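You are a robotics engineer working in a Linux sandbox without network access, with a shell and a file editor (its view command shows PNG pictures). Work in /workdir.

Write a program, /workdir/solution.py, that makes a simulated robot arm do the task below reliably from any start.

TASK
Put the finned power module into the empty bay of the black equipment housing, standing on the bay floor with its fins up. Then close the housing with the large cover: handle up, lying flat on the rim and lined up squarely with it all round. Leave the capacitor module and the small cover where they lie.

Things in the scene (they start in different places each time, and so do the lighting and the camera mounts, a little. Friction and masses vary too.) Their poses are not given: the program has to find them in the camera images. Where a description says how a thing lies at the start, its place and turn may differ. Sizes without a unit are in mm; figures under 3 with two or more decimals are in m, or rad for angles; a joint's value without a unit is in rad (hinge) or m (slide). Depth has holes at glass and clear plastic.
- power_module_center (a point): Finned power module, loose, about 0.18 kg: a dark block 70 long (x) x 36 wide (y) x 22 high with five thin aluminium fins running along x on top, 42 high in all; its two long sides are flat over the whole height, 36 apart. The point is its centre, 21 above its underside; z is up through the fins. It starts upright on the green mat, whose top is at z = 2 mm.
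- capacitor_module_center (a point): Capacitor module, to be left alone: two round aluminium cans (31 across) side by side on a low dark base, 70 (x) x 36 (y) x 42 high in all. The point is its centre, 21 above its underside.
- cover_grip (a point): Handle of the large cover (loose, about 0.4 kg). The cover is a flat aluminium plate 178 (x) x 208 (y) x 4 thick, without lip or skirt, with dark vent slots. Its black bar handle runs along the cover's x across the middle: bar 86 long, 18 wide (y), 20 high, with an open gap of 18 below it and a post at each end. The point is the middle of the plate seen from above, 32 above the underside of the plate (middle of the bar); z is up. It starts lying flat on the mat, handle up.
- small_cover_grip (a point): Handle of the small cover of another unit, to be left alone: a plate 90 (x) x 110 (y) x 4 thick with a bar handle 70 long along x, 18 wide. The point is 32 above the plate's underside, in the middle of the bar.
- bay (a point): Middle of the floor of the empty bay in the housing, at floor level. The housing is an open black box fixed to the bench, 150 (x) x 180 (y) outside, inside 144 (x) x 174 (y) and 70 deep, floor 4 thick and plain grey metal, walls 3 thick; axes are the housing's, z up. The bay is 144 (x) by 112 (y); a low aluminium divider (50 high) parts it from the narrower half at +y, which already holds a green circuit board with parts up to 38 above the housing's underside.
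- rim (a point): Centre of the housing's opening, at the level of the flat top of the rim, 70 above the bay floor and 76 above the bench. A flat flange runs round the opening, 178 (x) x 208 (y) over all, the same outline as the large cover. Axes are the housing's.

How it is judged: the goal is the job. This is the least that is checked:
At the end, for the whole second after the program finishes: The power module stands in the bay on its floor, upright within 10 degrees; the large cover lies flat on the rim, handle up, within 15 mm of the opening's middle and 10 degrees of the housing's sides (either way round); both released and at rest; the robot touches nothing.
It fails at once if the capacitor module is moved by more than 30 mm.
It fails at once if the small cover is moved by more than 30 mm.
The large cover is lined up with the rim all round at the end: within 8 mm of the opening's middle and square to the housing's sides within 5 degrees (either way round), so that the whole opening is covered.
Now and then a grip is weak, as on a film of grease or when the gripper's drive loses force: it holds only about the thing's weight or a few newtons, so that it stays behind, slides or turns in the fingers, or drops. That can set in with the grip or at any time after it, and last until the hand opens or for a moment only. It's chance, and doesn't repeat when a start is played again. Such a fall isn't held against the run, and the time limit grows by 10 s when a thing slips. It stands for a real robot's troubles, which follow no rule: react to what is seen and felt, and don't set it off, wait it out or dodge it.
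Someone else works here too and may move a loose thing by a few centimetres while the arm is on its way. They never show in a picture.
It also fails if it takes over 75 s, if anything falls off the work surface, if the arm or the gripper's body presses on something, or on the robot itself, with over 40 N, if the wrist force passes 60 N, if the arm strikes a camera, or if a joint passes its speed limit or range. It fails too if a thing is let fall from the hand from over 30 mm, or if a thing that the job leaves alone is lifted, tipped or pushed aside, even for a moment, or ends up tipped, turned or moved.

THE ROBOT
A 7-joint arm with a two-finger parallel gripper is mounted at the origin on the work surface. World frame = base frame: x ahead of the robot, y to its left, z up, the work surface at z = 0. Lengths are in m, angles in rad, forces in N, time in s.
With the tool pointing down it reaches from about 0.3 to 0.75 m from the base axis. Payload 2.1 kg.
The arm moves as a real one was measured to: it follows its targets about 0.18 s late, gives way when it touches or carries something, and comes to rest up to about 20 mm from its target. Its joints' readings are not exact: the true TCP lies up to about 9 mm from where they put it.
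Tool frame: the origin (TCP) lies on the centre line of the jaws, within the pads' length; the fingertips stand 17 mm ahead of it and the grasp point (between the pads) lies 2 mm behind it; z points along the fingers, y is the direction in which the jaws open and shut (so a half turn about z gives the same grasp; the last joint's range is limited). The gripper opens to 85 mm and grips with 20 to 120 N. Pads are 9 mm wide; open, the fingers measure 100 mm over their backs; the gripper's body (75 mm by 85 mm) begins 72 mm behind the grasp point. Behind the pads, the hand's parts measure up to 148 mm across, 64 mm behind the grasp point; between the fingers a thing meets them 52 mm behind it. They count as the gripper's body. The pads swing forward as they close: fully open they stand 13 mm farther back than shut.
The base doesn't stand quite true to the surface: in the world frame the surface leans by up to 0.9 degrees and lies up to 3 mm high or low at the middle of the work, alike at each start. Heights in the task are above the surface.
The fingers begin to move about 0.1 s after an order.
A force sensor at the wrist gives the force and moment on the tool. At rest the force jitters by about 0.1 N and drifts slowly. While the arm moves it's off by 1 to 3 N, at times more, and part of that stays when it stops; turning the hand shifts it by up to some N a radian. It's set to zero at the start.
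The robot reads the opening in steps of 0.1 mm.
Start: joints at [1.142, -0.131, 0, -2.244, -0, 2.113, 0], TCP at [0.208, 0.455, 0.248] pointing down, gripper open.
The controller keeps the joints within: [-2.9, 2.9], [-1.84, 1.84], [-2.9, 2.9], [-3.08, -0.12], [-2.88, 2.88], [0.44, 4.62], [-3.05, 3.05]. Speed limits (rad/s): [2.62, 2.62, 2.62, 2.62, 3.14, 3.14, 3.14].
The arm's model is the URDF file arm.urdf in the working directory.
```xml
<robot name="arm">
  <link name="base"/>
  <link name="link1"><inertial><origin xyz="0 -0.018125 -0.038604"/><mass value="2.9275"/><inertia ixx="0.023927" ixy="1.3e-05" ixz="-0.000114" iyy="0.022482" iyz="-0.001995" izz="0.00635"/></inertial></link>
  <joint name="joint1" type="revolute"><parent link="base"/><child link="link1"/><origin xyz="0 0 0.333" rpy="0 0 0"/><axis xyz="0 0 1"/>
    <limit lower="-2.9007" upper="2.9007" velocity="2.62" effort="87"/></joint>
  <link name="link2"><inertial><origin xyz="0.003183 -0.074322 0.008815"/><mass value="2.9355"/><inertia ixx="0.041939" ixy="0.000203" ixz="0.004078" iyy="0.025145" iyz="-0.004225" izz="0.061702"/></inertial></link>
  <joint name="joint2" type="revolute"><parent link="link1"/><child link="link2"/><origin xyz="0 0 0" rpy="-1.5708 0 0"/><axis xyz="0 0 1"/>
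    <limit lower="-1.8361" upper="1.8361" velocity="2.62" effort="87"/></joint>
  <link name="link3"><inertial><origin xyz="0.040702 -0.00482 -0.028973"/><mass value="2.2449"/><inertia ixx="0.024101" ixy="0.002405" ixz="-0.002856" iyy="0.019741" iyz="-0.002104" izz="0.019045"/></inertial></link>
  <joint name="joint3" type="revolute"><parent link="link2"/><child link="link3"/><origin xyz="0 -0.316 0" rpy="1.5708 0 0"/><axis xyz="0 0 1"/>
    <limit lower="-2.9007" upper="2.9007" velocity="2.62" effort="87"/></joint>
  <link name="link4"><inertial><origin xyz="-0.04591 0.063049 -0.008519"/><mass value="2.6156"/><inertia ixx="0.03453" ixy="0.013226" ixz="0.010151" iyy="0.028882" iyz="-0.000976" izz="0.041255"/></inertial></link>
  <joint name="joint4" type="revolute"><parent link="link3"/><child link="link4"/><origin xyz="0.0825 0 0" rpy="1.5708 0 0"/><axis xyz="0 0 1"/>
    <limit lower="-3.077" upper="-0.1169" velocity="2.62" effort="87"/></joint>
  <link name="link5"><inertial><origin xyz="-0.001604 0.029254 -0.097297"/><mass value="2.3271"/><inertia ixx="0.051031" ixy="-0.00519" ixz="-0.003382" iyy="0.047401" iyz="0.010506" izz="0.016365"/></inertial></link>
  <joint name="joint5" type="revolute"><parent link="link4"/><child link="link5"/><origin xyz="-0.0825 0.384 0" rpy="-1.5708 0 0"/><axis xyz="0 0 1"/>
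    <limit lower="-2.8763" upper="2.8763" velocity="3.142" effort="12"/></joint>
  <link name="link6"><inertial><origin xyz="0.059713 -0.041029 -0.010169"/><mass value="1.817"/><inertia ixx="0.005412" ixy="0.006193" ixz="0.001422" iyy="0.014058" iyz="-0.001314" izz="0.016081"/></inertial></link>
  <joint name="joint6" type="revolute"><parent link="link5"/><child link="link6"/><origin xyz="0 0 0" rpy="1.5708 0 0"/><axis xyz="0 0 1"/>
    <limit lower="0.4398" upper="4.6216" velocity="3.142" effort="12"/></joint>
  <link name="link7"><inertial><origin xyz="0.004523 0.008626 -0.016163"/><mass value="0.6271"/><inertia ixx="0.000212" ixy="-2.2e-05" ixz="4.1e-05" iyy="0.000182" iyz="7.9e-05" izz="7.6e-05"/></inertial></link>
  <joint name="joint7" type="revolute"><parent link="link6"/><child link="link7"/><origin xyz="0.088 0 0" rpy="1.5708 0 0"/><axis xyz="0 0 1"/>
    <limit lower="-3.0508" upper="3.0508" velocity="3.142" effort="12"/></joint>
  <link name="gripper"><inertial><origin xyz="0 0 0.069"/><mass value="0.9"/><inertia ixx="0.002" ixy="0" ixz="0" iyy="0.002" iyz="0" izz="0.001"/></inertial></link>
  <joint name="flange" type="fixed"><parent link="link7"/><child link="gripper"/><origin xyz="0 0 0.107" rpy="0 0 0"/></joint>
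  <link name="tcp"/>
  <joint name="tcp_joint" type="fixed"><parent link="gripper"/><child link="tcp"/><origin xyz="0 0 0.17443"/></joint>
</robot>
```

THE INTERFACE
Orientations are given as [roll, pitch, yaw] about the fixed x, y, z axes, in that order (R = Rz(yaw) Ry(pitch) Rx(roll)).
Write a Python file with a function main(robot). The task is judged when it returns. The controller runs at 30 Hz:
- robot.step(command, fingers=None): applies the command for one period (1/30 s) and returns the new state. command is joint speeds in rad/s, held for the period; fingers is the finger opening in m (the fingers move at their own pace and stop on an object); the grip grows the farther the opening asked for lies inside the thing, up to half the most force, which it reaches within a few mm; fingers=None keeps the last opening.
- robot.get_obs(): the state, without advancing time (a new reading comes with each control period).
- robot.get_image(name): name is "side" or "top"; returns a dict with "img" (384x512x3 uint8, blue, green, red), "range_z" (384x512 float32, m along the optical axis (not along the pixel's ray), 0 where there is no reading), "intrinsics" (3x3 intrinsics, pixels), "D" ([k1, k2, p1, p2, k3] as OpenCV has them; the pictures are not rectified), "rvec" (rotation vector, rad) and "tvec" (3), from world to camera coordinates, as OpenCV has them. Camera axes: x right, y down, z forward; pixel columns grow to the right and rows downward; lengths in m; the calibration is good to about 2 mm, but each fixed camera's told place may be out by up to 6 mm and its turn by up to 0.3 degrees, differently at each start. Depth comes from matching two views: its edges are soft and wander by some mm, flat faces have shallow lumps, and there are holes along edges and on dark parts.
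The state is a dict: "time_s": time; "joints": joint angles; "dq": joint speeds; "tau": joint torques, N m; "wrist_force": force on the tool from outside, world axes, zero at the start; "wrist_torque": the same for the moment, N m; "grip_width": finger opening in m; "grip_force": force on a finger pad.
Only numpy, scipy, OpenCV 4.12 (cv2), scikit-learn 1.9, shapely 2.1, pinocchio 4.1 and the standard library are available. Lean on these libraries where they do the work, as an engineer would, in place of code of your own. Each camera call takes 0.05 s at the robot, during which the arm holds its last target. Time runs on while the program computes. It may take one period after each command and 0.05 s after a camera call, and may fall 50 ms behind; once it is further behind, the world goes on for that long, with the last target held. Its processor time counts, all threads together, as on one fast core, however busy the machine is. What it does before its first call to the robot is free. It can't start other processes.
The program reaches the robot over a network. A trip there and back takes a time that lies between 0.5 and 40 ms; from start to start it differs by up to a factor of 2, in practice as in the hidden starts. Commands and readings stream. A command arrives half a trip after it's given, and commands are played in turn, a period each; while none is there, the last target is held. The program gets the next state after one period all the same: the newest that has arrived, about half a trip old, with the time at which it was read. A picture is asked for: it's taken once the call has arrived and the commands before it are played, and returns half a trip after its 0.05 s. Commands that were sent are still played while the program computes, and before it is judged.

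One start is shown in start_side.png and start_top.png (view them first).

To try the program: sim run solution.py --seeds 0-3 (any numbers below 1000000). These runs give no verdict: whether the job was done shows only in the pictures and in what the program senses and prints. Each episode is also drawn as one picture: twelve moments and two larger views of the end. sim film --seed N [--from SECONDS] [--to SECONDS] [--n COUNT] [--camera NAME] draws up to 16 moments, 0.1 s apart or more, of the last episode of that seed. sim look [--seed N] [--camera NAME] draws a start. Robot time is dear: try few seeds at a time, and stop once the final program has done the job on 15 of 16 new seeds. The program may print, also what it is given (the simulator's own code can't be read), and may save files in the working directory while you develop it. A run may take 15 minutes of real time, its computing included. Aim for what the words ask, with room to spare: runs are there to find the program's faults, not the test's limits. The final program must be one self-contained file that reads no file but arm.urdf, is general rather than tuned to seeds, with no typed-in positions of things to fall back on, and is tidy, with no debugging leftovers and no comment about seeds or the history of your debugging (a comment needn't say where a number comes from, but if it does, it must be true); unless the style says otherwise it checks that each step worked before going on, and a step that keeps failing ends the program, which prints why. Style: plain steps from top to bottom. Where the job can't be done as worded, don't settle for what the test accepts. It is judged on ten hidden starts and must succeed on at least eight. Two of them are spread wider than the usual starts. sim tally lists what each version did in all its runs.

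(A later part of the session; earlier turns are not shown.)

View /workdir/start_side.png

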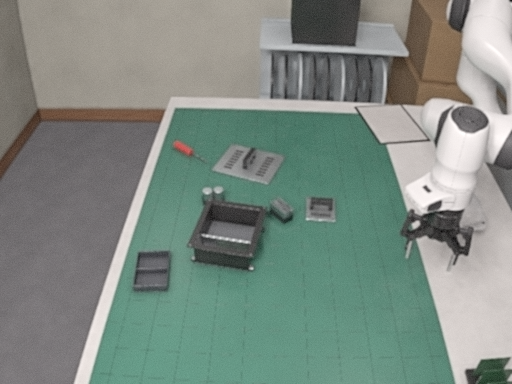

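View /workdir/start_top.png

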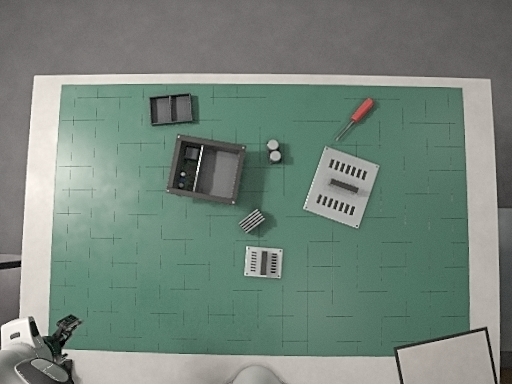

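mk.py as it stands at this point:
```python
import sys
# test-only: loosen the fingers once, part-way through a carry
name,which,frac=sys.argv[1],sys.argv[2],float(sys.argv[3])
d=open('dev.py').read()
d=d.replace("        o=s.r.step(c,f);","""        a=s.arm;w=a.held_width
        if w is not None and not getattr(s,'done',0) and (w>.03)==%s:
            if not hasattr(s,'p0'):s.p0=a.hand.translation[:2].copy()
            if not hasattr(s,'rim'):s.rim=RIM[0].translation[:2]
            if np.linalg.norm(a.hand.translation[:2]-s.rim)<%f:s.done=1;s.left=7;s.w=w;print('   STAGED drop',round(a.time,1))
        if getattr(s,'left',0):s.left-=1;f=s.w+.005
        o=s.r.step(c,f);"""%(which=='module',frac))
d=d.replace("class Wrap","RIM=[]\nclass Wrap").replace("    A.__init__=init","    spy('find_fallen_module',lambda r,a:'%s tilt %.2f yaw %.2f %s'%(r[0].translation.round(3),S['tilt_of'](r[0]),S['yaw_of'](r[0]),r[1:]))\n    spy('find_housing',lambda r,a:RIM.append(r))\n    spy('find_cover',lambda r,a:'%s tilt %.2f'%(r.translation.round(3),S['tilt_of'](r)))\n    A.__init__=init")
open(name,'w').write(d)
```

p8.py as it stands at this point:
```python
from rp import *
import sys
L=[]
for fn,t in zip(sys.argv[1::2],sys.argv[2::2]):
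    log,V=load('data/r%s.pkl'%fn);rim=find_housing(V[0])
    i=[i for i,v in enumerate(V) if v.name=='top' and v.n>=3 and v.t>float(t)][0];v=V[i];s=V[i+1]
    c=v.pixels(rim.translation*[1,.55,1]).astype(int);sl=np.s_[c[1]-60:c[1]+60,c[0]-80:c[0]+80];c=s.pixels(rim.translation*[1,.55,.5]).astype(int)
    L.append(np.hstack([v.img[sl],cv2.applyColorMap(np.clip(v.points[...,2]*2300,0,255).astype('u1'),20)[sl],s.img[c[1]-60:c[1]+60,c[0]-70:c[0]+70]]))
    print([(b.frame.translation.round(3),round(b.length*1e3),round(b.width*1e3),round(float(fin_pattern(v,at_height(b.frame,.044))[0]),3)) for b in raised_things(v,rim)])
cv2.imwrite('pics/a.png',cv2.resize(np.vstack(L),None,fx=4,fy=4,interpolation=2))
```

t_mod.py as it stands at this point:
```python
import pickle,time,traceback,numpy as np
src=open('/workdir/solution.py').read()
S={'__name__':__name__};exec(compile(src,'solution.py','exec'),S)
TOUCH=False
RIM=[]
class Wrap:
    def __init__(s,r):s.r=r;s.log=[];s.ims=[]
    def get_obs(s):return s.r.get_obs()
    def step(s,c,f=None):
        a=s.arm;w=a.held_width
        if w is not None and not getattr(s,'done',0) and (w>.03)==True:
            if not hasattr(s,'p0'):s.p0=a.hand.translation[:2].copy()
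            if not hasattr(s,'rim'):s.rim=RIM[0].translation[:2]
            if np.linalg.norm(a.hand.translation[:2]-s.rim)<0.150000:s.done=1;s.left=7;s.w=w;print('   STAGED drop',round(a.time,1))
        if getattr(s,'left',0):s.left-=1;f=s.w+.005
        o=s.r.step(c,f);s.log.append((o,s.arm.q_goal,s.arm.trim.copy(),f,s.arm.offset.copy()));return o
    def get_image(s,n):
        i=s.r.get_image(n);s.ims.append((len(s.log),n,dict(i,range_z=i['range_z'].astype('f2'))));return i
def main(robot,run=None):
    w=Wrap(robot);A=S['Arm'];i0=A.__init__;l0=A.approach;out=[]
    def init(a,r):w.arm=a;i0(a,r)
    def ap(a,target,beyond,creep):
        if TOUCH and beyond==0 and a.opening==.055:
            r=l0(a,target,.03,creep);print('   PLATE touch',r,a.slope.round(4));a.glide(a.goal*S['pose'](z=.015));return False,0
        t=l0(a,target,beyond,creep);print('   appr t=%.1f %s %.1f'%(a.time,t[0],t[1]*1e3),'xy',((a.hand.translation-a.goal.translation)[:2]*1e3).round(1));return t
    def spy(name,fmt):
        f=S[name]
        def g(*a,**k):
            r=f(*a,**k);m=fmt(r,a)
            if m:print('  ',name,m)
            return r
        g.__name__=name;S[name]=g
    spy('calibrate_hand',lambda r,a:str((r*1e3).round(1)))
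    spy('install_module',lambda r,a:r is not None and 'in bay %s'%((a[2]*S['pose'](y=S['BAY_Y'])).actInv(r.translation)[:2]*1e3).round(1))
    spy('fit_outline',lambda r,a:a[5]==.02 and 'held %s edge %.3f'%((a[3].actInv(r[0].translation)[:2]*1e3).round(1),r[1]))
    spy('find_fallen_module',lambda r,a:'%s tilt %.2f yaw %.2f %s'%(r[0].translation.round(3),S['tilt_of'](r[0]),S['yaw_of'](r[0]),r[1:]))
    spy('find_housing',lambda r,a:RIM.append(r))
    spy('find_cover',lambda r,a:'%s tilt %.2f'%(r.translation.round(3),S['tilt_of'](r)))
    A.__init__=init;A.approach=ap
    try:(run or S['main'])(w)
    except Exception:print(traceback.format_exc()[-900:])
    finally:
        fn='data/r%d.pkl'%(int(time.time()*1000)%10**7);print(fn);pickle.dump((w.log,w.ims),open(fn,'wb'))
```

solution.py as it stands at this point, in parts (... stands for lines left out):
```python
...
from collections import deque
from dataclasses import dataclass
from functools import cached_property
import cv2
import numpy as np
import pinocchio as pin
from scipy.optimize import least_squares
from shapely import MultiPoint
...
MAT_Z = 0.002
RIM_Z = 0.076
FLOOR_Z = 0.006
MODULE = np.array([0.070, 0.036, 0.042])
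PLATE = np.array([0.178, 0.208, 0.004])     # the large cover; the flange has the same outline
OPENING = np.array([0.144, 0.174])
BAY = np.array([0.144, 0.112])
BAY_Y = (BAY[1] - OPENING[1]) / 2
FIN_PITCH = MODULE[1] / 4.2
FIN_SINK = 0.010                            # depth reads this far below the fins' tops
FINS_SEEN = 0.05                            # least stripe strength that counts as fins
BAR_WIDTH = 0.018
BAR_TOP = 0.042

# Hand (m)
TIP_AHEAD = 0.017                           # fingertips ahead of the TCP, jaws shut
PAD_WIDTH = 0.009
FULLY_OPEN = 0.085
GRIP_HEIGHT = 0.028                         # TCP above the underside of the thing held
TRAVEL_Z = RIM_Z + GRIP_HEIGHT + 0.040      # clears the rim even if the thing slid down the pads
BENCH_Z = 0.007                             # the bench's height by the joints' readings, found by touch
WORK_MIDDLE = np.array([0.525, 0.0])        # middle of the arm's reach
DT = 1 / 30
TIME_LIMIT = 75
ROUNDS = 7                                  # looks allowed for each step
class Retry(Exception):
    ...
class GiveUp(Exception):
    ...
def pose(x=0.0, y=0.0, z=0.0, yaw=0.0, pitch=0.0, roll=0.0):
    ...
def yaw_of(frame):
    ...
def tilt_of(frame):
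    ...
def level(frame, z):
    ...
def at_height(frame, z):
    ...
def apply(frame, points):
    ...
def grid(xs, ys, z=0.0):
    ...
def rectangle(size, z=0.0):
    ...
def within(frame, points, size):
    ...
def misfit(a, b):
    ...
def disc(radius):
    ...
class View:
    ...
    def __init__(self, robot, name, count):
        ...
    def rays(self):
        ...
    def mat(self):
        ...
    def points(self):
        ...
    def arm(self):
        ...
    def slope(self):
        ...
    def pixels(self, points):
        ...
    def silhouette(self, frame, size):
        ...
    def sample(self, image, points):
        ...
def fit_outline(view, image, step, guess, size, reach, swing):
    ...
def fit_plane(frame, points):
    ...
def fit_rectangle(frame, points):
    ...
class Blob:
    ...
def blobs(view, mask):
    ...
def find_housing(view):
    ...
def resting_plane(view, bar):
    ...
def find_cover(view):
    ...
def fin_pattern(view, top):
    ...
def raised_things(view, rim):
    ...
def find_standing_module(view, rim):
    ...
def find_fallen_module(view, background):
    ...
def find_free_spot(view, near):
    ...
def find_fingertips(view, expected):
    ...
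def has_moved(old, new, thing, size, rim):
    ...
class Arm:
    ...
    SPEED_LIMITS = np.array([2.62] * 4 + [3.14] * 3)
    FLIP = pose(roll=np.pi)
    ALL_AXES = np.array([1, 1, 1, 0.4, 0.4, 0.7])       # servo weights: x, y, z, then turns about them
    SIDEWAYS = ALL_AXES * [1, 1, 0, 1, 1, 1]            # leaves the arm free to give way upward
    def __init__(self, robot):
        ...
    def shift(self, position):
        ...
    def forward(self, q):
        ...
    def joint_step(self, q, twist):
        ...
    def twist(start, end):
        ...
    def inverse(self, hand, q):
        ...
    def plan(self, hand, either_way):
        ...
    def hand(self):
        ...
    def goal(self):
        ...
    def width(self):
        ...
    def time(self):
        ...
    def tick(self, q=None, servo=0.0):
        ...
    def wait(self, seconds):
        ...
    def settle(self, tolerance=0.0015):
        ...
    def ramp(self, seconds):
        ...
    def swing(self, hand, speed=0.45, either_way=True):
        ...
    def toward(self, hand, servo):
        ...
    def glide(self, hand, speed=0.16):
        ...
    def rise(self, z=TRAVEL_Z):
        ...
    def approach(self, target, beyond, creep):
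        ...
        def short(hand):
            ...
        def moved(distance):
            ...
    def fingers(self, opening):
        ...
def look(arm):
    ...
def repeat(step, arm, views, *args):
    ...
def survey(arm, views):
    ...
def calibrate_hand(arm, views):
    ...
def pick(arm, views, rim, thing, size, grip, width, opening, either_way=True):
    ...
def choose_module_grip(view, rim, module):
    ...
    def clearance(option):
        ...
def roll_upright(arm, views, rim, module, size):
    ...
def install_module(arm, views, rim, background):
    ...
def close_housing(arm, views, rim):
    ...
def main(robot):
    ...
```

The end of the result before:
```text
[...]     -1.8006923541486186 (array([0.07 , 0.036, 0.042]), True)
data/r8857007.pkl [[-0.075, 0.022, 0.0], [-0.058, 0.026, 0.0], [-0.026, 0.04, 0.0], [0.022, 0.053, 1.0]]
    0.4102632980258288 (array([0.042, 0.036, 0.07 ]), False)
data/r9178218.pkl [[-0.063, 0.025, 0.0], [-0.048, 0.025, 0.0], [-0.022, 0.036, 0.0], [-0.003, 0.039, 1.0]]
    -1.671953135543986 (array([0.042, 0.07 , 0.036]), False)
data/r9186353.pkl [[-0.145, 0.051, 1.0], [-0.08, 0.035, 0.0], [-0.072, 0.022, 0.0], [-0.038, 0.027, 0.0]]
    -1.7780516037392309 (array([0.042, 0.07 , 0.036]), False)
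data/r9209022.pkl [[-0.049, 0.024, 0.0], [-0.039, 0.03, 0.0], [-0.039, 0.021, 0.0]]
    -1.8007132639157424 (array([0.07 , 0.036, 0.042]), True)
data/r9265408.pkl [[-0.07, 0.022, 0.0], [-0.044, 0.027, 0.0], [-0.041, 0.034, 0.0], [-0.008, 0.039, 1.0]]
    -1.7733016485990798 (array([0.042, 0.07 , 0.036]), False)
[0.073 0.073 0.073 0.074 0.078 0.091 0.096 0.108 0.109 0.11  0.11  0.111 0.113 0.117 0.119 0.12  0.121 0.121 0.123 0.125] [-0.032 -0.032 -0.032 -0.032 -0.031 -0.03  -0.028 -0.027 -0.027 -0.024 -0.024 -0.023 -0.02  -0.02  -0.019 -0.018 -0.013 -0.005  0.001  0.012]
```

```bash
cd /workdir; sed -i 's/FINS_SEEN = 0.05  /FINS_SEEN = 0.035 /' solution.py; python mk.py t_mod.py module 0.15; sed -i "s/solution.py').read()/solution.py').read().replace('TRAVEL_Z), speed=0.2)','TRAVEL_Z), speed=0.3)')/" t_mod.py; sim run t_mod.py --seeds 4,7 || (sim run t_mod.py --seeds 4; sim run t_mod.py --seeds 7)
```

```text
seed 4: ran (61.64 s)
  peaks (forces smoothed over 0.04 s; joint_speed as a share of its limit): {'wrist_N': 23.83, 'joint_speed': 0.65}
  printed:
       calibrate_hand [ 5.9 -4.2  7. ]
       appr t=6.5 False -0.6 xy [ 0.2 -0.2]
       STAGED drop 9.8
    10 s, install_module: it slipped out of the fingers
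       find_fallen_module [0.507 0.295 0.004] tilt 0.39 yaw 0.41 (array([0.042, 0.036, 0.07 ]), False)
       appr t=15.4 True 8.7 xy [1.2 1.9]
       appr t=24.9 True -2.9 xy [-0.1  0. ]
       appr t=32.5 False -0.2 xy [-0.8  0.4]
       appr t=40.2 True 0.7 xy [1.  0.8]
       install_module in bay [1.3 2.9]
       find_cover [ 0.578 -0.202  0.002] tilt 0.00
       appr t=47.4 False -0.2 xy [-0.2  0.3]
       appr t=54.2 True -0.7 xy [1.3 1.1]
       fit_outline held [ 2.7 -1.7] edge 0.187
       appr t=57.5 True -0.7 xy [1.8 1.2]
       fit_outline held [-0.3  0. ] edge 0.194
       find_cover [0.489 0.289 0.076] tilt 0.00
    Done: module in the bay, cover 0.8 mm and 0.3 degrees off the rim
    data/r9675359.pkl
seed 7: ran (79.67 s)
  peaks (forces smoothed over 0.04 s; joint_speed as a share of its limit): {'wrist_N': 14.71, 'joint_speed': 0.66}
  printed:
       calibrate_hand [2.  0.1 7. ]
       appr t=6.3 False 0.0 xy [ 0.1 -0.7]
       STAGED drop 9.3
    10 s, install_module: it slipped out of the fingers
       find_fallen_module [ 0.628 -0.267  0.01 ] tilt 0.05 yaw -1.67 (array([0.042, 0.07 , 0.036]), False)
       appr t=16.0 False -0.2 xy [-0.5  0.2]
       appr t=23.6 True -0.7 xy [-0.6  0.5]
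       find_fallen_module [ 0.332 -0.281 -0.   ] tilt 0.04 yaw -0.66 (array([0.042, 0.07 , 0.036]), False)
       appr t=31.7 False 0.0 xy [-1.  -0.2]
       appr t=40.9 True -3.7 xy [0.1 0.1]
       appr t=49.5 False -0.2 xy [0. 0.]
       appr t=57.1 True 0.3 xy [ 0.6 -0.4]
       install_module in bay [ 2.  -0.1]
       find_cover [0.435 0.261 0.002] tilt 0.00
       appr t=65.2 False 0.1 xy [-0.3 -0.6]
       appr t=71.8 True 0.0 xy [ 2.4 -1.4]
       fit_outline held [5. 5.] edge 0.036
       appr t=75.2 True 0.1 xy [ 2.8 -0.4]
       fit_outline held [1.7 0. ] edge 0.042
       find_cover [ 0.643 -0.206  0.076] tilt 0.00
    Done: module in the bay, cover 0.5 mm and 0.2 degrees off the rim
    data/r9706114.pkl
seed 4 drawn, picture: /workdir/pics/film_55_4.png
seed 7 drawn, picture: /workdir/pics/film_55_7.png
2 run
```

View /workdir/pics/film_55_7.png

```bash
cd /workdir; python p8.py 9706114 58 9675359 41 >/dev/null; cat solution.py
```

View /workdir/pics/a.png

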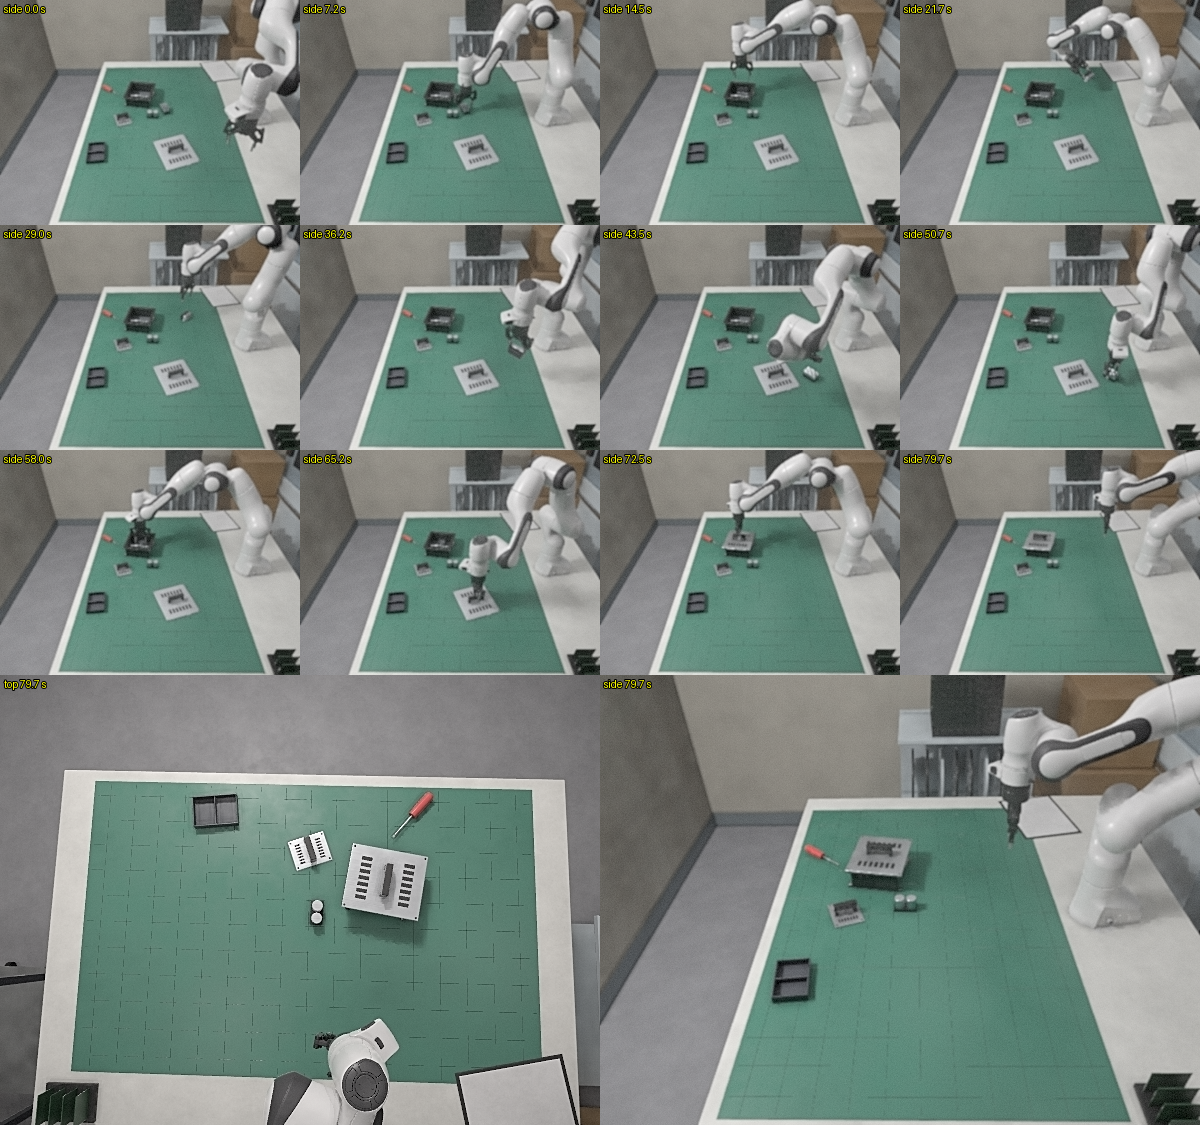

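```text
"""Put the finned power module into the housing's bay, then close the housing.

Poses are pinocchio SE3s with z up. A thing's origin is the middle of its underside (the
housing's: of its opening), with z measured from the bench as the top camera sees it.
"""
from collections import deque
from dataclasses import dataclass
from functools import cached_property

import cv2
import numpy as np
import pinocchio as pin
from scipy.optimize import least_squares
from shapely import MultiPoint

# Things (m)
MAT_Z = 0.002
RIM_Z = 0.076
FLOOR_Z = 0.006
MODULE = np.array([0.070, 0.036, 0.042])
PLATE = np.array([0.178, 0.208, 0.004])     # the large cover; the flange has the same outline
OPENING = np.array([0.144, 0.174])
BAY = np.array([0.144, 0.112])
BAY_Y = (BAY[1] - OPENING[1]) / 2
FIN_PITCH = MODULE[1] / 4.2
FIN_SINK = 0.010                            # depth reads this far below the fins' tops
FINS_SEEN = 0.035                           # least stripe strength that counts as fins
BAR_WIDTH = 0.018
BAR_TOP = 0.042

# Hand (m)
TIP_AHEAD = 0.017                           # fingertips ahead of the TCP, jaws shut
PAD_WIDTH = 0.009
FULLY_OPEN = 0.085
GRIP_HEIGHT = 0.028                         # TCP above the underside of the thing held
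TRAVEL_Z = RIM_Z + GRIP_HEIGHT + 0.040      # clears the rim even if the thing slid down the pads
BENCH_Z = 0.007                             # the bench's height by the joints' readings, found by touch

WORK_MIDDLE = np.array([0.525, 0.0])        # middle of the arm's reach
DT = 1 / 30
TIME_LIMIT = 75
ROUNDS = 7                                  # looks allowed for each step


class Retry(Exception):
    """An attempt went wrong; the hand is empty and the step can start over."""


class GiveUp(Exception):
    """The job can't be finished."""


# ---------------------------------------------------------------- geometry

def pose(x=0.0, y=0.0, z=0.0, yaw=0.0, pitch=0.0, roll=0.0):
    return pin.SE3(pin.rpy.rpyToMatrix(np.array([roll, pitch, yaw], float)), np.array([x, y, z], float))


def yaw_of(frame):
    return np.arctan2(frame.rotation[1, 0], frame.rotation[0, 0])


def tilt_of(frame):
    return np.arccos(min(frame.rotation[2, 2], 1.0))


def level(frame, z):
    """The frame set upright at height z."""
    return pose(*frame.translation[:2], z, yaw_of(frame))


def at_height(frame, z):
    return pin.SE3(frame.rotation, np.r_[frame.translation[:2], z])


def apply(frame, points):
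    return points @ frame.rotation.T + frame.translation


def grid(xs, ys, z=0.0):
    """Points on a level plane, indexed [x, y]."""
    x, y = np.meshgrid(xs, ys, indexing="ij")
    return np.dstack([x, y, np.full_like(x, z)])


def rectangle(size, z=0.0):
    return grid(*np.outer(size[:2], [-0.5, 0.5]), z).reshape(-1, 3)


def within(frame, points, size):
    """Which points lie over a rectangle centred on the frame."""
    return (np.abs(apply(frame.inverse(), points)[..., :2]) < np.asarray(size)[:2] / 2).all(-1)


def misfit(a, b):
    """Level distance and turn between two things that look the same after a half turn."""
    turn = (yaw_of(a) - yaw_of(b) + np.pi / 2) % np.pi - np.pi / 2
    return np.linalg.norm((a.translation - b.translation)[:2]), abs(turn)


def disc(radius):
    return cv2.getStructuringElement(cv2.MORPH_ELLIPSE, (2 * radius + 1, 2 * radius + 1))


# ---------------------------------------------------------------- seeing

class View:
    """The mean of a few pictures from one camera."""

    unit_rays = {}

    def __init__(self, robot, name, count):
        shots = [robot.get_image(name) for _ in range(count)]
        self.name = name
        self.lens = shots[0]["intrinsics"], shots[0]["D"]
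        self.mount = shots[0]["rvec"], shots[0]["tvec"]
        self.turn = cv2.Rodrigues(self.mount[0])[0]
        self.eye = -self.turn.T @ self.mount[1]
        _, green, red = cv2.split(sum(s["img"].astype(np.float32) for s in shots) / count)
        self.green = (green - red) / (green + red + 20)     # 0 on grey things, over 0.08 on the mat
        self.grey = red - green                             # unscaled, so that blur doesn't shift its edges
        self.light = np.log(red + 20)                       # aluminium outshines the mat in red
        readings = sum(s["range_z"] > 0 for s in shots)
        total = sum(s["range_z"] for s in shots)
        nearby = cv2.blur(total, (5, 5)) / np.maximum(cv2.blur(readings.astype(np.float32), (5, 5)), 0.01)
        self.depth = np.where(readings > 0, total / np.maximum(readings, 1), nearby)    # small holes filled

    @cached_property
    def rays(self):
        if self.name not in View.unit_rays:
            rows, cols = np.indices(self.depth.shape, np.float32)
            flat = cv2.undistortPoints(np.dstack([cols, rows]).reshape(-1, 1, 2), *self.lens)
            View.unit_rays[self.name] = np.dstack([flat.reshape(*rows.shape, 2), np.ones_like(rows)])
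        return View.unit_rays[self.name] @ self.turn

    @cached_property
    def mat(self):
        """Pixels on the bare mat, as (rows, columns)."""
        z = self.eye[2] + self.rays[..., 2] * self.depth
        rows, cols = np.nonzero((self.green > 0.08) & (np.abs(z) < 0.035))
        if len(rows) < 5000:
            raise GiveUp(f"the {self.name} camera doesn't see the mat")
        return rows[::16], cols[::16]

    @cached_property
    def points(self):
        """A point for each pixel, with the depth rescaled to put the mat at its known height."""
        on_mat = (MAT_Z - self.eye[2]) / self.rays[..., 2]
        scale = np.linalg.lstsq(self.rays[self.mat], on_mat[self.mat] / self.depth[self.mat], rcond=None)[0]
        depth = np.where(self.depth > 0.1, self.depth * (self.rays @ scale), on_mat)
        return self.eye + self.rays * depth[..., None]

    @cached_property
    def arm(self):
        """Pixels on or next to the arm, which is all there is above a cover on the rim."""
        high = (self.points[..., 2] > RIM_Z + BAR_TOP + 0.03).astype(np.uint8)
        return cv2.dilate(high, disc(3))

    def slope(self):
        """The bench's rise along the robot's x and y."""
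        seen = self.eye + self.rays[self.mat] * self.depth[self.mat][:, None]
        return np.linalg.lstsq(np.c_[seen[:, :2], np.ones(len(seen))], seen[:, 2], rcond=None)[0][:2]

    def pixels(self, points):
        flat = cv2.projectPoints(points.reshape(-1, 1, 3), *self.mount, *self.lens)[0]
        return flat.reshape(*points.shape[:-1], 2).astype(np.float32)

    def silhouette(self, frame, size):
        """Mask of a box standing on the frame."""
        corners = np.vstack([apply(frame, rectangle(size, z)) for z in (0, size[2])])
        outline = cv2.convexHull(self.pixels(corners).round().astype(np.int32))
        return cv2.dilate(cv2.fillConvexPoly(np.zeros(self.depth.shape, np.uint8), outline, 1), disc(1))

    def sample(self, image, points):
        """The image's values where a 2-D array of points appears."""
        return cv2.remap(image.astype(np.float32), self.pixels(points), None, cv2.INTER_LINEAR)


def fit_outline(view, image, step, guess, size, reach, swing):
    """Slide and turn a rectangle in its plane onto edges where the image drops outward by `step`.

    Returns the pose and the length of edge found along the less well seen of its two directions.
    """
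    spacing, per_side = 0.001, 30
    along = np.linspace(-0.47, 0.47, per_side)
    for reach, swing in ((reach, swing), (0.003, swing / 6)):
        span = int((reach + swing * max(size[:2]) / 2) / spacing) + 5
        outward = np.arange(-span, span + 1) * spacing
        shifts = np.linspace(-reach, reach, 25)
        turns = np.linspace(-swing, swing, 21)
        found = np.zeros((2, len(turns), len(shifts)))
        scores = np.zeros_like(found)
        for axis, sign in ((0, 1), (0, -1), (1, 1), (1, -1)):
            lateral = along * size[1 - axis]
            local = np.zeros((per_side, len(outward), 3))
            local[..., axis] = sign * (size[axis] / 2 + outward)
            local[..., 1 - axis] = lateral[:, None]
            points = apply(guess, local)
            profile = view.sample(image, points)
            drop = (np.roll(profile, 3, axis=1) - np.roll(profile, -3, axis=1)) / step
            drop[view.sample(view.arm, points) > 0] = 0
            drop = drop.clip(0) / np.maximum(drop.max(axis=1, keepdims=True), 1)
            moved = shifts[None, :, None] + (2 * axis - 1) * turns[:, None, None] * lateral
            column = sign * moved / spacing + span
            left = column.astype(int)
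            row = np.arange(per_side)
            hits = drop[row, left] * (left + 1 - column) + drop[row, left + 1] * (column - left)
            scores[axis] += hits.sum(-1)
            found[axis] += (hits > 0.4).mean(-1) * size[1 - axis]
        turn = scores.max(2).sum(0).argmax()
        best = scores[:, turn].argmax(1)
        guess = guess * pose(*shifts[best], yaw=turns[turn])
    return guess, found[[0, 1], turn, best].min()


def fit_plane(frame, points):
    """The frame laid on the plane of most of the points."""
    x, y, z = apply(frame.inverse(), points).T
    fit = least_squares(lambda k: k[0] * x + k[1] * y + k[2] - z, [0, 0, np.median(z)], loss="cauchy", f_scale=0.003).x
    leaning = pose(pitch=-np.arctan(fit[0]), roll=np.arctan(fit[1]))
    return frame * leaning * pose(z=fit[2] * np.cos(tilt_of(leaning)))


def fit_rectangle(frame, points):
    """The smallest rectangle round the points in the frame's plane: its pose (x along it), length and width."""
    centre, sides, angle = cv2.minAreaRect(apply(frame.inverse(), points)[:, :2].astype(np.float32))
    return frame * pose(*centre, yaw=np.radians(angle + 90 * (sides[1] > sides[0]))), max(sides), min(sides)


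@dataclass
class Blob:
    points: np.ndarray
    frame: pin.SE3      # level, at its top
    length: float
    width: float


def blobs(view, mask):
    """Patches of the mask that are big enough to be things and lie in reach ahead of the arm."""
    mask = cv2.morphologyEx((mask & (view.arm == 0)).astype(np.uint8), cv2.MORPH_CLOSE, disc(1))
    count, labels, stats, _ = cv2.connectedComponentsWithStats(cv2.morphologyEx(mask, cv2.MORPH_OPEN, disc(1)))
    found = []
    for label in range(1, count):
        if stats[label, cv2.CC_STAT_AREA] >= 60:
            points = view.points[labels == label]
            found.append(Blob(points, *fit_rectangle(pose(z=np.percentile(points[:, 2], 80)), points)))
    return [b for b in found if b.frame.translation[0] > 0.12 and np.hypot(*b.frame.translation[:2]) < 0.85]


def find_housing(view):
    height = view.points[..., 2]
    for blob in blobs(view, height > RIM_Z - 0.018):
        if abs(blob.length - PLATE[1]) > 0.04 or abs(blob.width - PLATE[0]) > 0.04:
            continue
        guess = at_height(blob.frame, RIM_Z) * pose(yaw=np.pi / 2)
        rim, edge = fit_outline(view, view.grey, 10, guess, PLATE, 0.015, 0.15)
        if edge < 0.2:
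            continue
        # The divider and the circuit board stand higher than the empty bay's floor.
        halves = [height[within(rim * pose(y=y), view.points, (0.11, 0.05))].mean() for y in (0.045, -0.045)]
        return rim if halves[0] > halves[1] else rim * pose(yaw=np.pi)
    raise Retry("the open housing isn't to be seen")


def resting_plane(view, bar):
    """The top of the plate around a handle: level on the mat or the rim, or askew after a fall."""
    nearby = view.points[view.silhouette(bar, [0.2, 0.2, 0]) > 0]
    plane = fit_plane(bar, nearby[within(bar, nearby, (0.13, 0.15)) & ~within(bar, nearby, (0.11, 0.05))])
    for rest in (MAT_Z, RIM_Z):
        if tilt_of(plane) < 0.09 and abs(plane.translation[2] - rest - PLATE[2]) < 0.008:
            return level(plane, rest + PLATE[2])
    return plane


def find_cover(view):
    """The large cover: a bar standing out from its surroundings, in a plate of the right outline."""
    height = view.points[..., 2].astype(np.float32)
    proud = cv2.morphologyEx(cv2.medianBlur(height, 3), cv2.MORPH_TOPHAT, np.ones((15, 15), np.uint8))
    best, best_edge = None, 0.16
    for blob in blobs(view, proud > 0.018):
        if not (0.055 < blob.length < 0.115 and blob.width < 0.04):
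            continue
        plate, edge = fit_outline(view, view.light, 0.15, resting_plane(view, blob.frame), PLATE, 0.018, 0.25)
        if edge > best_edge:
            best, best_edge = plate * pose(z=-PLATE[2]), edge
    if best is None:
        raise Retry("the large cover isn't to be seen lying handle up")
    return best


def fin_pattern(view, top):
    """How strongly a module-sized top is striped at the fins' pitch, and the stripes' turn from its x axis."""
    xs, ys = np.arange(-24, 25) * 0.001, np.arange(-18, 19) * 0.001
    patch = view.sample(view.light, apply(top, grid(xs, ys)))
    window = np.outer(np.hanning(len(xs)), np.hanning(len(ys)))
    wave = np.abs(np.fft.rfft2(window * (patch - np.average(patch, weights=window)), (256, 256))) / window.sum()
    fx, fy = np.meshgrid(np.fft.fftfreq(256, 0.001), np.fft.rfftfreq(256, 0.001), indexing="ij")
    band = (np.abs(np.hypot(fx, fy) * FIN_PITCH - 1) < 0.15) & (np.abs(fx) < 0.55 * fy)
    row, col = np.unravel_index((wave * band).argmax(), wave.shape)
    # A lone edge is stronger still at half the frequency; stripes are not.
    at_half = wave[round(128 * 0.001 * fx[row, col]), col // 2]
    return wave[row, col] - at_half, np.arctan2(-fx[row, col], fy[row, col])


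def raised_things(view, rim):
    """Whatever stands on the mat or in the bay."""
    outside = ~within(rim, view.points, PLATE[:2] + 0.012)
    in_bay = within(rim * pose(y=BAY_Y), view.points, BAY - 0.012)
    height = view.points[..., 2]
    return blobs(view, (outside & (height > 0.020)) | (in_bay & (height > 0.024)))


def find_standing_module(view, rim):
    """The power module standing fins up on the mat or on the bay's floor; None if it doesn't."""
    best, best_fins = None, FINS_SEEN
    for blob in raised_things(view, rim):
        ground = FLOOR_Z if within(rim, blob.frame.translation, OPENING) else MAT_Z
        height = blob.frame.translation[2] - ground + FIN_SINK
        if not (0.056 < blob.length < 0.105 and 0.030 < blob.width < 0.06 and abs(height - MODULE[2]) < 0.008):
            continue
        fins, turn = fin_pattern(view, at_height(blob.frame, ground + MODULE[2]))
        if fins > best_fins:
            best, best_fins = at_height(blob.frame, ground) * pose(yaw=turn), fins
    if best is None or within(rim, best.translation, OPENING):
        return best
    # Seen at a slant, its sides widen the outline evenly about its middle.
    guess = best * pose(z=MODULE[2] / 2)
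    sight = guess.actInv(view.eye)
    size = MODULE[:2] + MODULE[2] * np.abs(sight[:2] / sight[2])
    return at_height(fit_outline(view, view.grey, 10, guess, size, 0.008, 0.1)[0], MAT_Z)


def find_fallen_module(view, background):
    """The power module after a fall, as what is new against the background's heights.
< truncated lines 335-463 >
...ning of the wrist, for its half-turned twin."""
        azimuth = np.arctan2(hand.translation[1], hand.translation[0])
        options = []
        for twin in [hand, hand * pose(yaw=np.pi)] if either_way else [hand]:
            wrist = (azimuth - yaw_of(twin) + np.pi) % (2 * np.pi) - np.pi
            q = self.inverse(twin, np.array([azimuth, 0, 0, -2.3, 0, 2.3, wrist]))
            if q is not None and (abs(q[6]) < 2.7 or not either_way):
                options.append(q)
        if not options:
            raise GiveUp(f"the arm can't reach {hand.translation.round(3)}")
        return min(options, key=lambda q: abs(q[6] - self.q_goal[6]))

    @property
    def hand(self):
        return self.forward(self.state["joints"])

    @property
    def goal(self):
        return self.forward(self.q_goal)

    @property
    def width(self):
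        return self.state["grip_width"]

    @property
    def time(self):
        return self.state["time_s"]

    # Control

    def tick(self, q=None, servo=0.0):
        """One period toward q. `servo` switches the trim's PI loop on, as a whole or axis by axis."""
        if q is not None:
            self.q_goal = q
        self.on_the_way.append(self.q_goal)
        self.q_due += (self.on_the_way.popleft() - self.q_due) * 0.28
        error = self.twist(self.hand, self.forward(self.q_due))
        self.trim += servo * (5.0 * DT * error + 0.7 * (error - self.last_error))
        self.trim = self.trim.clip(*np.outer([-1, 1], [0.025] * 3 + [0.08] * 3))
        self.last_error = error
        target = self.q_goal + self.joint_step(self.q_goal, self.trim)
        speed = (target - self.q_sent) / DT
        speed /= max(1, np.max(np.abs(speed) / (0.8 * self.SPEED_LIMITS)))
        self.q_sent += speed * DT
        self.state = self.robot.step(speed, self.opening)
        if self.held_width is not None and self.width < self.held_width - 0.008:
            self.held_width = None
            raise Retry("it slipped out of the fingers")

    def wait(self, seconds):
        for _ in range(round(seconds / DT)):
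            self.tick()

    def settle(self, tolerance=0.0015):
        """Trim until the hand stays at its goal."""
        steady = 0
        for _ in range(40):
            self.tick(servo=self.ALL_AXES)
            error = self.twist(self.hand, self.goal)
            close = np.linalg.norm(error[:3]) < tolerance and np.linalg.norm(error[3:]) < 0.015
            steady = steady + 1 if close else 0
            if steady == 5:
                return

    def ramp(self, seconds):
        """Smooth progress from 0 to 1, a value for each period."""
        s = np.linspace(0, 1, int(seconds / DT) + 2)[1:]
        return s ** 3 * (10 - 15 * s + 6 * s * s)

    def swing(self, hand, speed=0.45, either_way=True):
        """Travel through free space, the joints moving in step."""
        start, end = self.q_goal, self.plan(hand, either_way)
        distance = np.linalg.norm(hand.translation - self.goal.translation)
        turning = np.max(np.abs(end - start) / self.SPEED_LIMITS)
        for s in self.ramp(max(0.3 + distance / speed, 2.8 * turning)):
            self.tick(start + s * (end - start))

    def toward(self, hand, servo):
        q = self.inverse(hand, self.q_goal)
        if q is None:
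            raise GiveUp(f"the arm can't reach {hand.translation.round(3)}")
        self.tick(q, servo)

    def glide(self, hand, speed=0.16):
        """Move in a straight line."""
        start = self.goal
        twist = self.twist(start, hand)
        for s in self.ramp(0.3 + max(np.linalg.norm(twist[:3]) / speed, np.linalg.norm(twist[3:]))):
            self.toward(pin.SE3(pin.exp3(s * twist[3:]) @ start.rotation, start.translation + s * twist[:3]),
                        servo=self.SIDEWAYS)

    def rise(self, z=TRAVEL_Z):
        if self.goal.translation[2] < z - 0.002:
            self.glide(at_height(self.goal, z))

    def approach(self, target, beyond, creep):
        """Move down the target's z axis to `beyond` past the target, slowly from `creep` before it.

        Stops on touching something. Returns whether it did, and how far short of the target it is.
        """
        def short(hand):
            return target.actInv(hand.translation)[2]

        def moved(distance):
            return pin.SE3(start.rotation, start.translation - distance * target.rotation[:, 2])

        start = self.goal
        travelled, speed, touched = 0.0, 0.0, False
        resting = self.state["wrist_force"]
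        forces = deque([resting] * 2, maxlen=2)
        while not touched and short(self.hand) > 0.001 - beyond and travelled < short(start) + beyond + 0.018:
            braking = max(short(start) - travelled - creep, 0)
            speed = min(speed + 0.4 * DT, 0.10, np.sqrt(0.03 ** 2 + 0.6 * braking))
            travelled += speed * DT
            self.toward(moved(travelled), self.SIDEWAYS)
            forces.append(self.state["wrist_force"])
            push = target.rotation.T @ (np.mean(forces, axis=0) - resting)
            touched = push[2] > 4.5 + 25 * speed or np.linalg.norm(push[:2]) > 10
        # Take back the part of the way that the lagging arm hasn't gone yet.
        if touched:
            self.tick(self.q_due.copy())
        else:
            self.toward(moved(short(start) - short(self.hand)), servo=0.0)
        return touched, short(self.hand)

    def fingers(self, opening):
        """Order an opening and wait until the fingers have stopped."""
        self.opening, self.held_width = opening, None
        self.wait(0.2)
        widths = deque(maxlen=4)
        for _ in range(45):
            self.tick()
            widths.append(self.width)
            if len(widths) == 4 and np.ptp(widths) < 0.0004:
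                return


# ---------------------------------------------------------------- steps

def look(arm):
    """Draw the hand back out of the cameras' way and take the top and side views."""
    x, y, z = arm.goal.translation
    if z < 0.19 or x > 0.29:
        if tilt_of(arm.goal) > 0.1:
            arm.glide(arm.goal * pose(z=0.035))
        arm.rise()
        arm.swing(pose(yaw=np.arctan2(y, x)) * pose(0.28, 0, 0.2, yaw=-arm.q_goal[6]))
        arm.wait(0.1)
    return View(arm.robot, "top", 3), View(arm.robot, "side", 2)


def repeat(step, arm, views, *args):
    """Run a step, looking afresh each time, until it returns a result. Returns that and the last views."""
    reason = "it never came right"
    for _ in range(ROUNDS):
        try:
            result = step(arm, views, *args)
            if result is not None:
                return result, views
        except Retry as trouble:
            reason = trouble
            print(f"{arm.time:.0f} s, {step.__name__}: {reason}")
        views = look(arm)
    raise GiveUp(f"{step.__name__} keeps failing: {reason}")


def survey(arm, views):
    """Find the housing, and the heights of everything but the power module."""
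    top = views[0]
    rim = find_housing(top)
    module = find_standing_module(top, rim)
    if module is None:
        raise Retry("the power module isn't to be seen")
    background = np.where(top.silhouette(module, MODULE + 0.016), MAT_Z, top.points[..., 2])
    return rim, cv2.dilate(background, disc(1))


def calibrate_hand(arm, views):
    """Show the top camera the shut fingertips over bare mat, to match its coordinates to the joints'."""
    empty_view, tilt = views[0], 0.8
    arm.slope = empty_view.slope()
    spots = grid(np.arange(0.56, 0.70, 0.01), np.arange(-0.2, 0.2, 0.01), TRAVEL_Z)
    bare = (cv2.medianBlur(empty_view.green, 5) > 0.06).astype(np.uint8)
    room = empty_view.sample(cv2.distanceTransform(bare, cv2.DIST_L2, 3), spots)
    cost = np.linalg.norm(spots[..., :2] - WORK_MIDDLE, axis=2) - 0.05 * room.clip(0, 16)
    spot = spots.reshape(-1, 3)[cost.argmin()]
    azimuth = np.arctan2(spot[1], spot[0])

    arm.opening = 0.0
    arm.swing(pose(*spot, azimuth, pitch=-tilt) * pose(z=TIP_AHEAD))
    arm.wait(0.35)
    view = View(arm.robot, "top", 3)
    arm.tick()
    hand = arm.hand
    edge = max((hand.act(np.array([x, 0, -TIP_AHEAD])) for x in (-PAD_WIDTH / 2, PAD_WIDTH / 2)),
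               key=lambda point: point[2])
    seen = find_fingertips(view, pose(*edge, azimuth))
    arm.offset += edge - seen
    return arm.offset


def pick(arm, views, rim, thing, size, grip, width, opening, either_way=True):
    """Grip the thing, a box of the given size, with the hand at `grip`, and lift it clear of the rim.

    Returns the pose at which the hand took hold.
    """
    arm.opening = opening
    arm.swing(grip * pose(z=max(TRAVEL_Z - grip.translation[2], 0.05)), either_way=either_way)
    arm.settle()
    if has_moved(views[1], View(arm.robot, "side", 2), thing, size, rim):
        raise Retry("it was moved while the arm was on its way")

    touched, short = arm.approach(grip, beyond=0.0, creep=0.005)
    if touched and short > 0.010:
        raise Retry("the hand met something on its way down")
    if touched:
        arm.glide(arm.goal * pose(z=arm.goal.actInv(arm.hand.translation)[2] + 0.006))
    arm.settle(0.002)

    arm.fingers(0.0)
    closed_to = arm.width
    if abs(closed_to - width) > 0.006:
        arm.fingers(opening)
        raise Retry(f"the fingers closed to {1000 * closed_to:.0f} mm instead of {1000 * width:.0f}")
    arm.held_width = closed_to
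    gripped_at = arm.hand
    hanging = thing.actInv(grip.translation)[2] + max(size[:2]) / 2 * np.sin(tilt_of(thing))
    arm.rise(max(TRAVEL_Z - GRIP_HEIGHT + hanging, grip.translation[2] + 0.03))
    return gripped_at


def choose_module_grip(view, rim, module):
    """A grip that keeps the fingers well clear of the module's neighbours: (pose, width, opening).

    It is across the flat sides with as wide an opening as fits, or by the ends if a side is blocked.
    """
    outlines = [MultiPoint(apply(rim, rectangle(size))[:, :2]).convex_hull.boundary for size in (PLATE, OPENING)]
    outlines += [MultiPoint(blob.points[:, :2]).convex_hull for blob in raised_things(view, rim)
                 if misfit(blob.frame, module)[0] > 0.02]

    def clearance(option):
        grip, _, opening = option
        fingers = MultiPoint(apply(grip, rectangle([0.022, opening + 0.024]))[:, :2]).convex_hull
        return min(fingers.distance(outline) for outline in outlines)

    grip = module * pose(z=GRIP_HEIGHT)
    options = [(grip, MODULE[1], opening) for opening in (0.070, 0.064, 0.058, 0.052)]
    for option in options:
        if clearance(option) > 0.012:
            return option
    by_ends = grip * pose(yaw=np.pi / 2), MODULE[0], FULLY_OPEN
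    return by_ends if clearance(options[-1]) < 0.002 < clearance(by_ends) else options[-1]


def roll_upright(arm, views, rim, module, size):
    """Lean the fallen module past its tipping point on bare mat, so that it settles a quarter turn on."""
    spot = find_free_spot(views[0], module)
    grip = module * pose(z=size[2] - 0.016)
    opening = min(size[1] + 0.024, FULLY_OPEN)
    pick(arm, views, rim, module, size, grip, size[1], opening, either_way=False)
    above = at_height(spot, TRAVEL_Z + 0.04)
    arm.swing(above, speed=0.3, either_way=False)
    arm.swing(at_height(above, TRAVEL_Z) * pose(pitch=1.1), either_way=False)
    arm.settle(0.003)
    arm.approach(spot * pose(z=0.03), beyond=0.015, creep=0.025)
    arm.fingers(FULLY_OPEN)


def install_module(arm, views, rim, background):
    """Stand the power module in the bay. Returns its pose once the views show it there."""
    bay = at_height(rim * pose(y=BAY_Y), FLOOR_Z)
    module = find_standing_module(views[0], rim)
    if module is not None and within(bay, module.translation, BAY - MODULE[1] / 2):
        return module
    if module is None:
        module, size, fins_up = find_fallen_module(views[0], background)
        if not fins_up:
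            roll_upright(arm, views, rim, module, size)
            return None

    grip, width, opening = choose_module_grip(views[0], rim, module)
    gripped_at = pick(arm, views, rim, module, MODULE, grip, width, opening)

    # The jaws open along the bay's length, where the hand has the most room.
    standing = bay * pose(z=module.actInv(gripped_at.translation)[2], yaw=np.pi / 2)
    arm.swing(at_height(standing, TRAVEL_Z), speed=0.2)
    arm.settle(0.002)
    _, short = arm.approach(standing, beyond=0.012, creep=0.008)
    if short > 0.028:
        arm.rise()
        arm.swing(level(gripped_at, TRAVEL_Z), speed=0.3)
        arm.settle()
        arm.approach(level(gripped_at, gripped_at.translation[2]), beyond=0.012, creep=0.008)
        arm.fingers(opening)
        raise Retry("the module caught on the housing and was put back")
    arm.fingers(min(width + 0.02, FULLY_OPEN))
    return None


def close_housing(arm, views, rim):
    """Lay the large cover on the rim. Returns its pose once the views show it flat and lined up."""
    cover = find_cover(views[0])
    distance, turn = misfit(cover, rim)
    lies_on_rim = tilt_of(cover) < 0.01 and abs(cover.translation[2] - RIM_Z) < 0.001
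    slack = 1.0 if arm.time < TIME_LIMIT - 18 else 1.8      # no time to try for better
    if lies_on_rim and distance < 0.004 * slack and turn < 0.04 * slack:
        return cover

    gripped_at = pick(arm, views, rim, cover, PLATE, cover * pose(z=GRIP_HEIGHT), BAR_WIDTH, 0.055)
    seated = rim * pose(z=cover.actInv(gripped_at.translation)[2])
    if tilt_of(cover) > 0.01:
        arm.swing(level(arm.goal, arm.goal.translation[2]))
    arm.swing(at_height(seated, TRAVEL_Z), speed=0.3)

    # Rest it on the rim, see where its edges lie, and shift it if need be before letting go.
    # Often only one corner shows past the arm, so its turn is taken from the jaws.
    for shifts_left in (2, 1, 0):
        arm.settle()
        arm.approach(seated, beyond=0.012, creep=0.008)
        arm.wait(0.15)
        view = View(arm.robot, "top", 2)
        guess = pose(*rim.translation[:2], RIM_Z + PLATE[2], yaw_of(arm.hand))
        plate, edge = fit_outline(view, view.light, 0.15, guess, PLATE, 0.02, 0.008)
        if edge < 0.018 or misfit(plate, rim)[0] < 0.0025 or not shifts_left:
            break
        x, y, _ = arm.goal.translation + rim.translation - plate.translation
        clear_z = arm.hand.translation[2] + 0.014
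        arm.rise(clear_z)
        arm.glide(pose(x, y, clear_z, yaw_of(arm.goal)))
    arm.fingers(0.05)
    return None


def main(robot):
    arm = Arm(robot)
    try:
        views = look(arm)
        (rim, background), views = repeat(survey, arm, views)
        _, views = repeat(calibrate_hand, arm, views)
        _, views = repeat(install_module, arm, views, rim, background)
        cover, _ = repeat(close_housing, arm, views, rim)
    except GiveUp as reason:
        print(f"Stopped: {reason}")
        return
    distance, turn = misfit(cover, rim)
    print(f"Done: module in the bay, cover {1000 * distance:.1f} mm and {np.degrees(turn):.1f} degrees off the rim")
```

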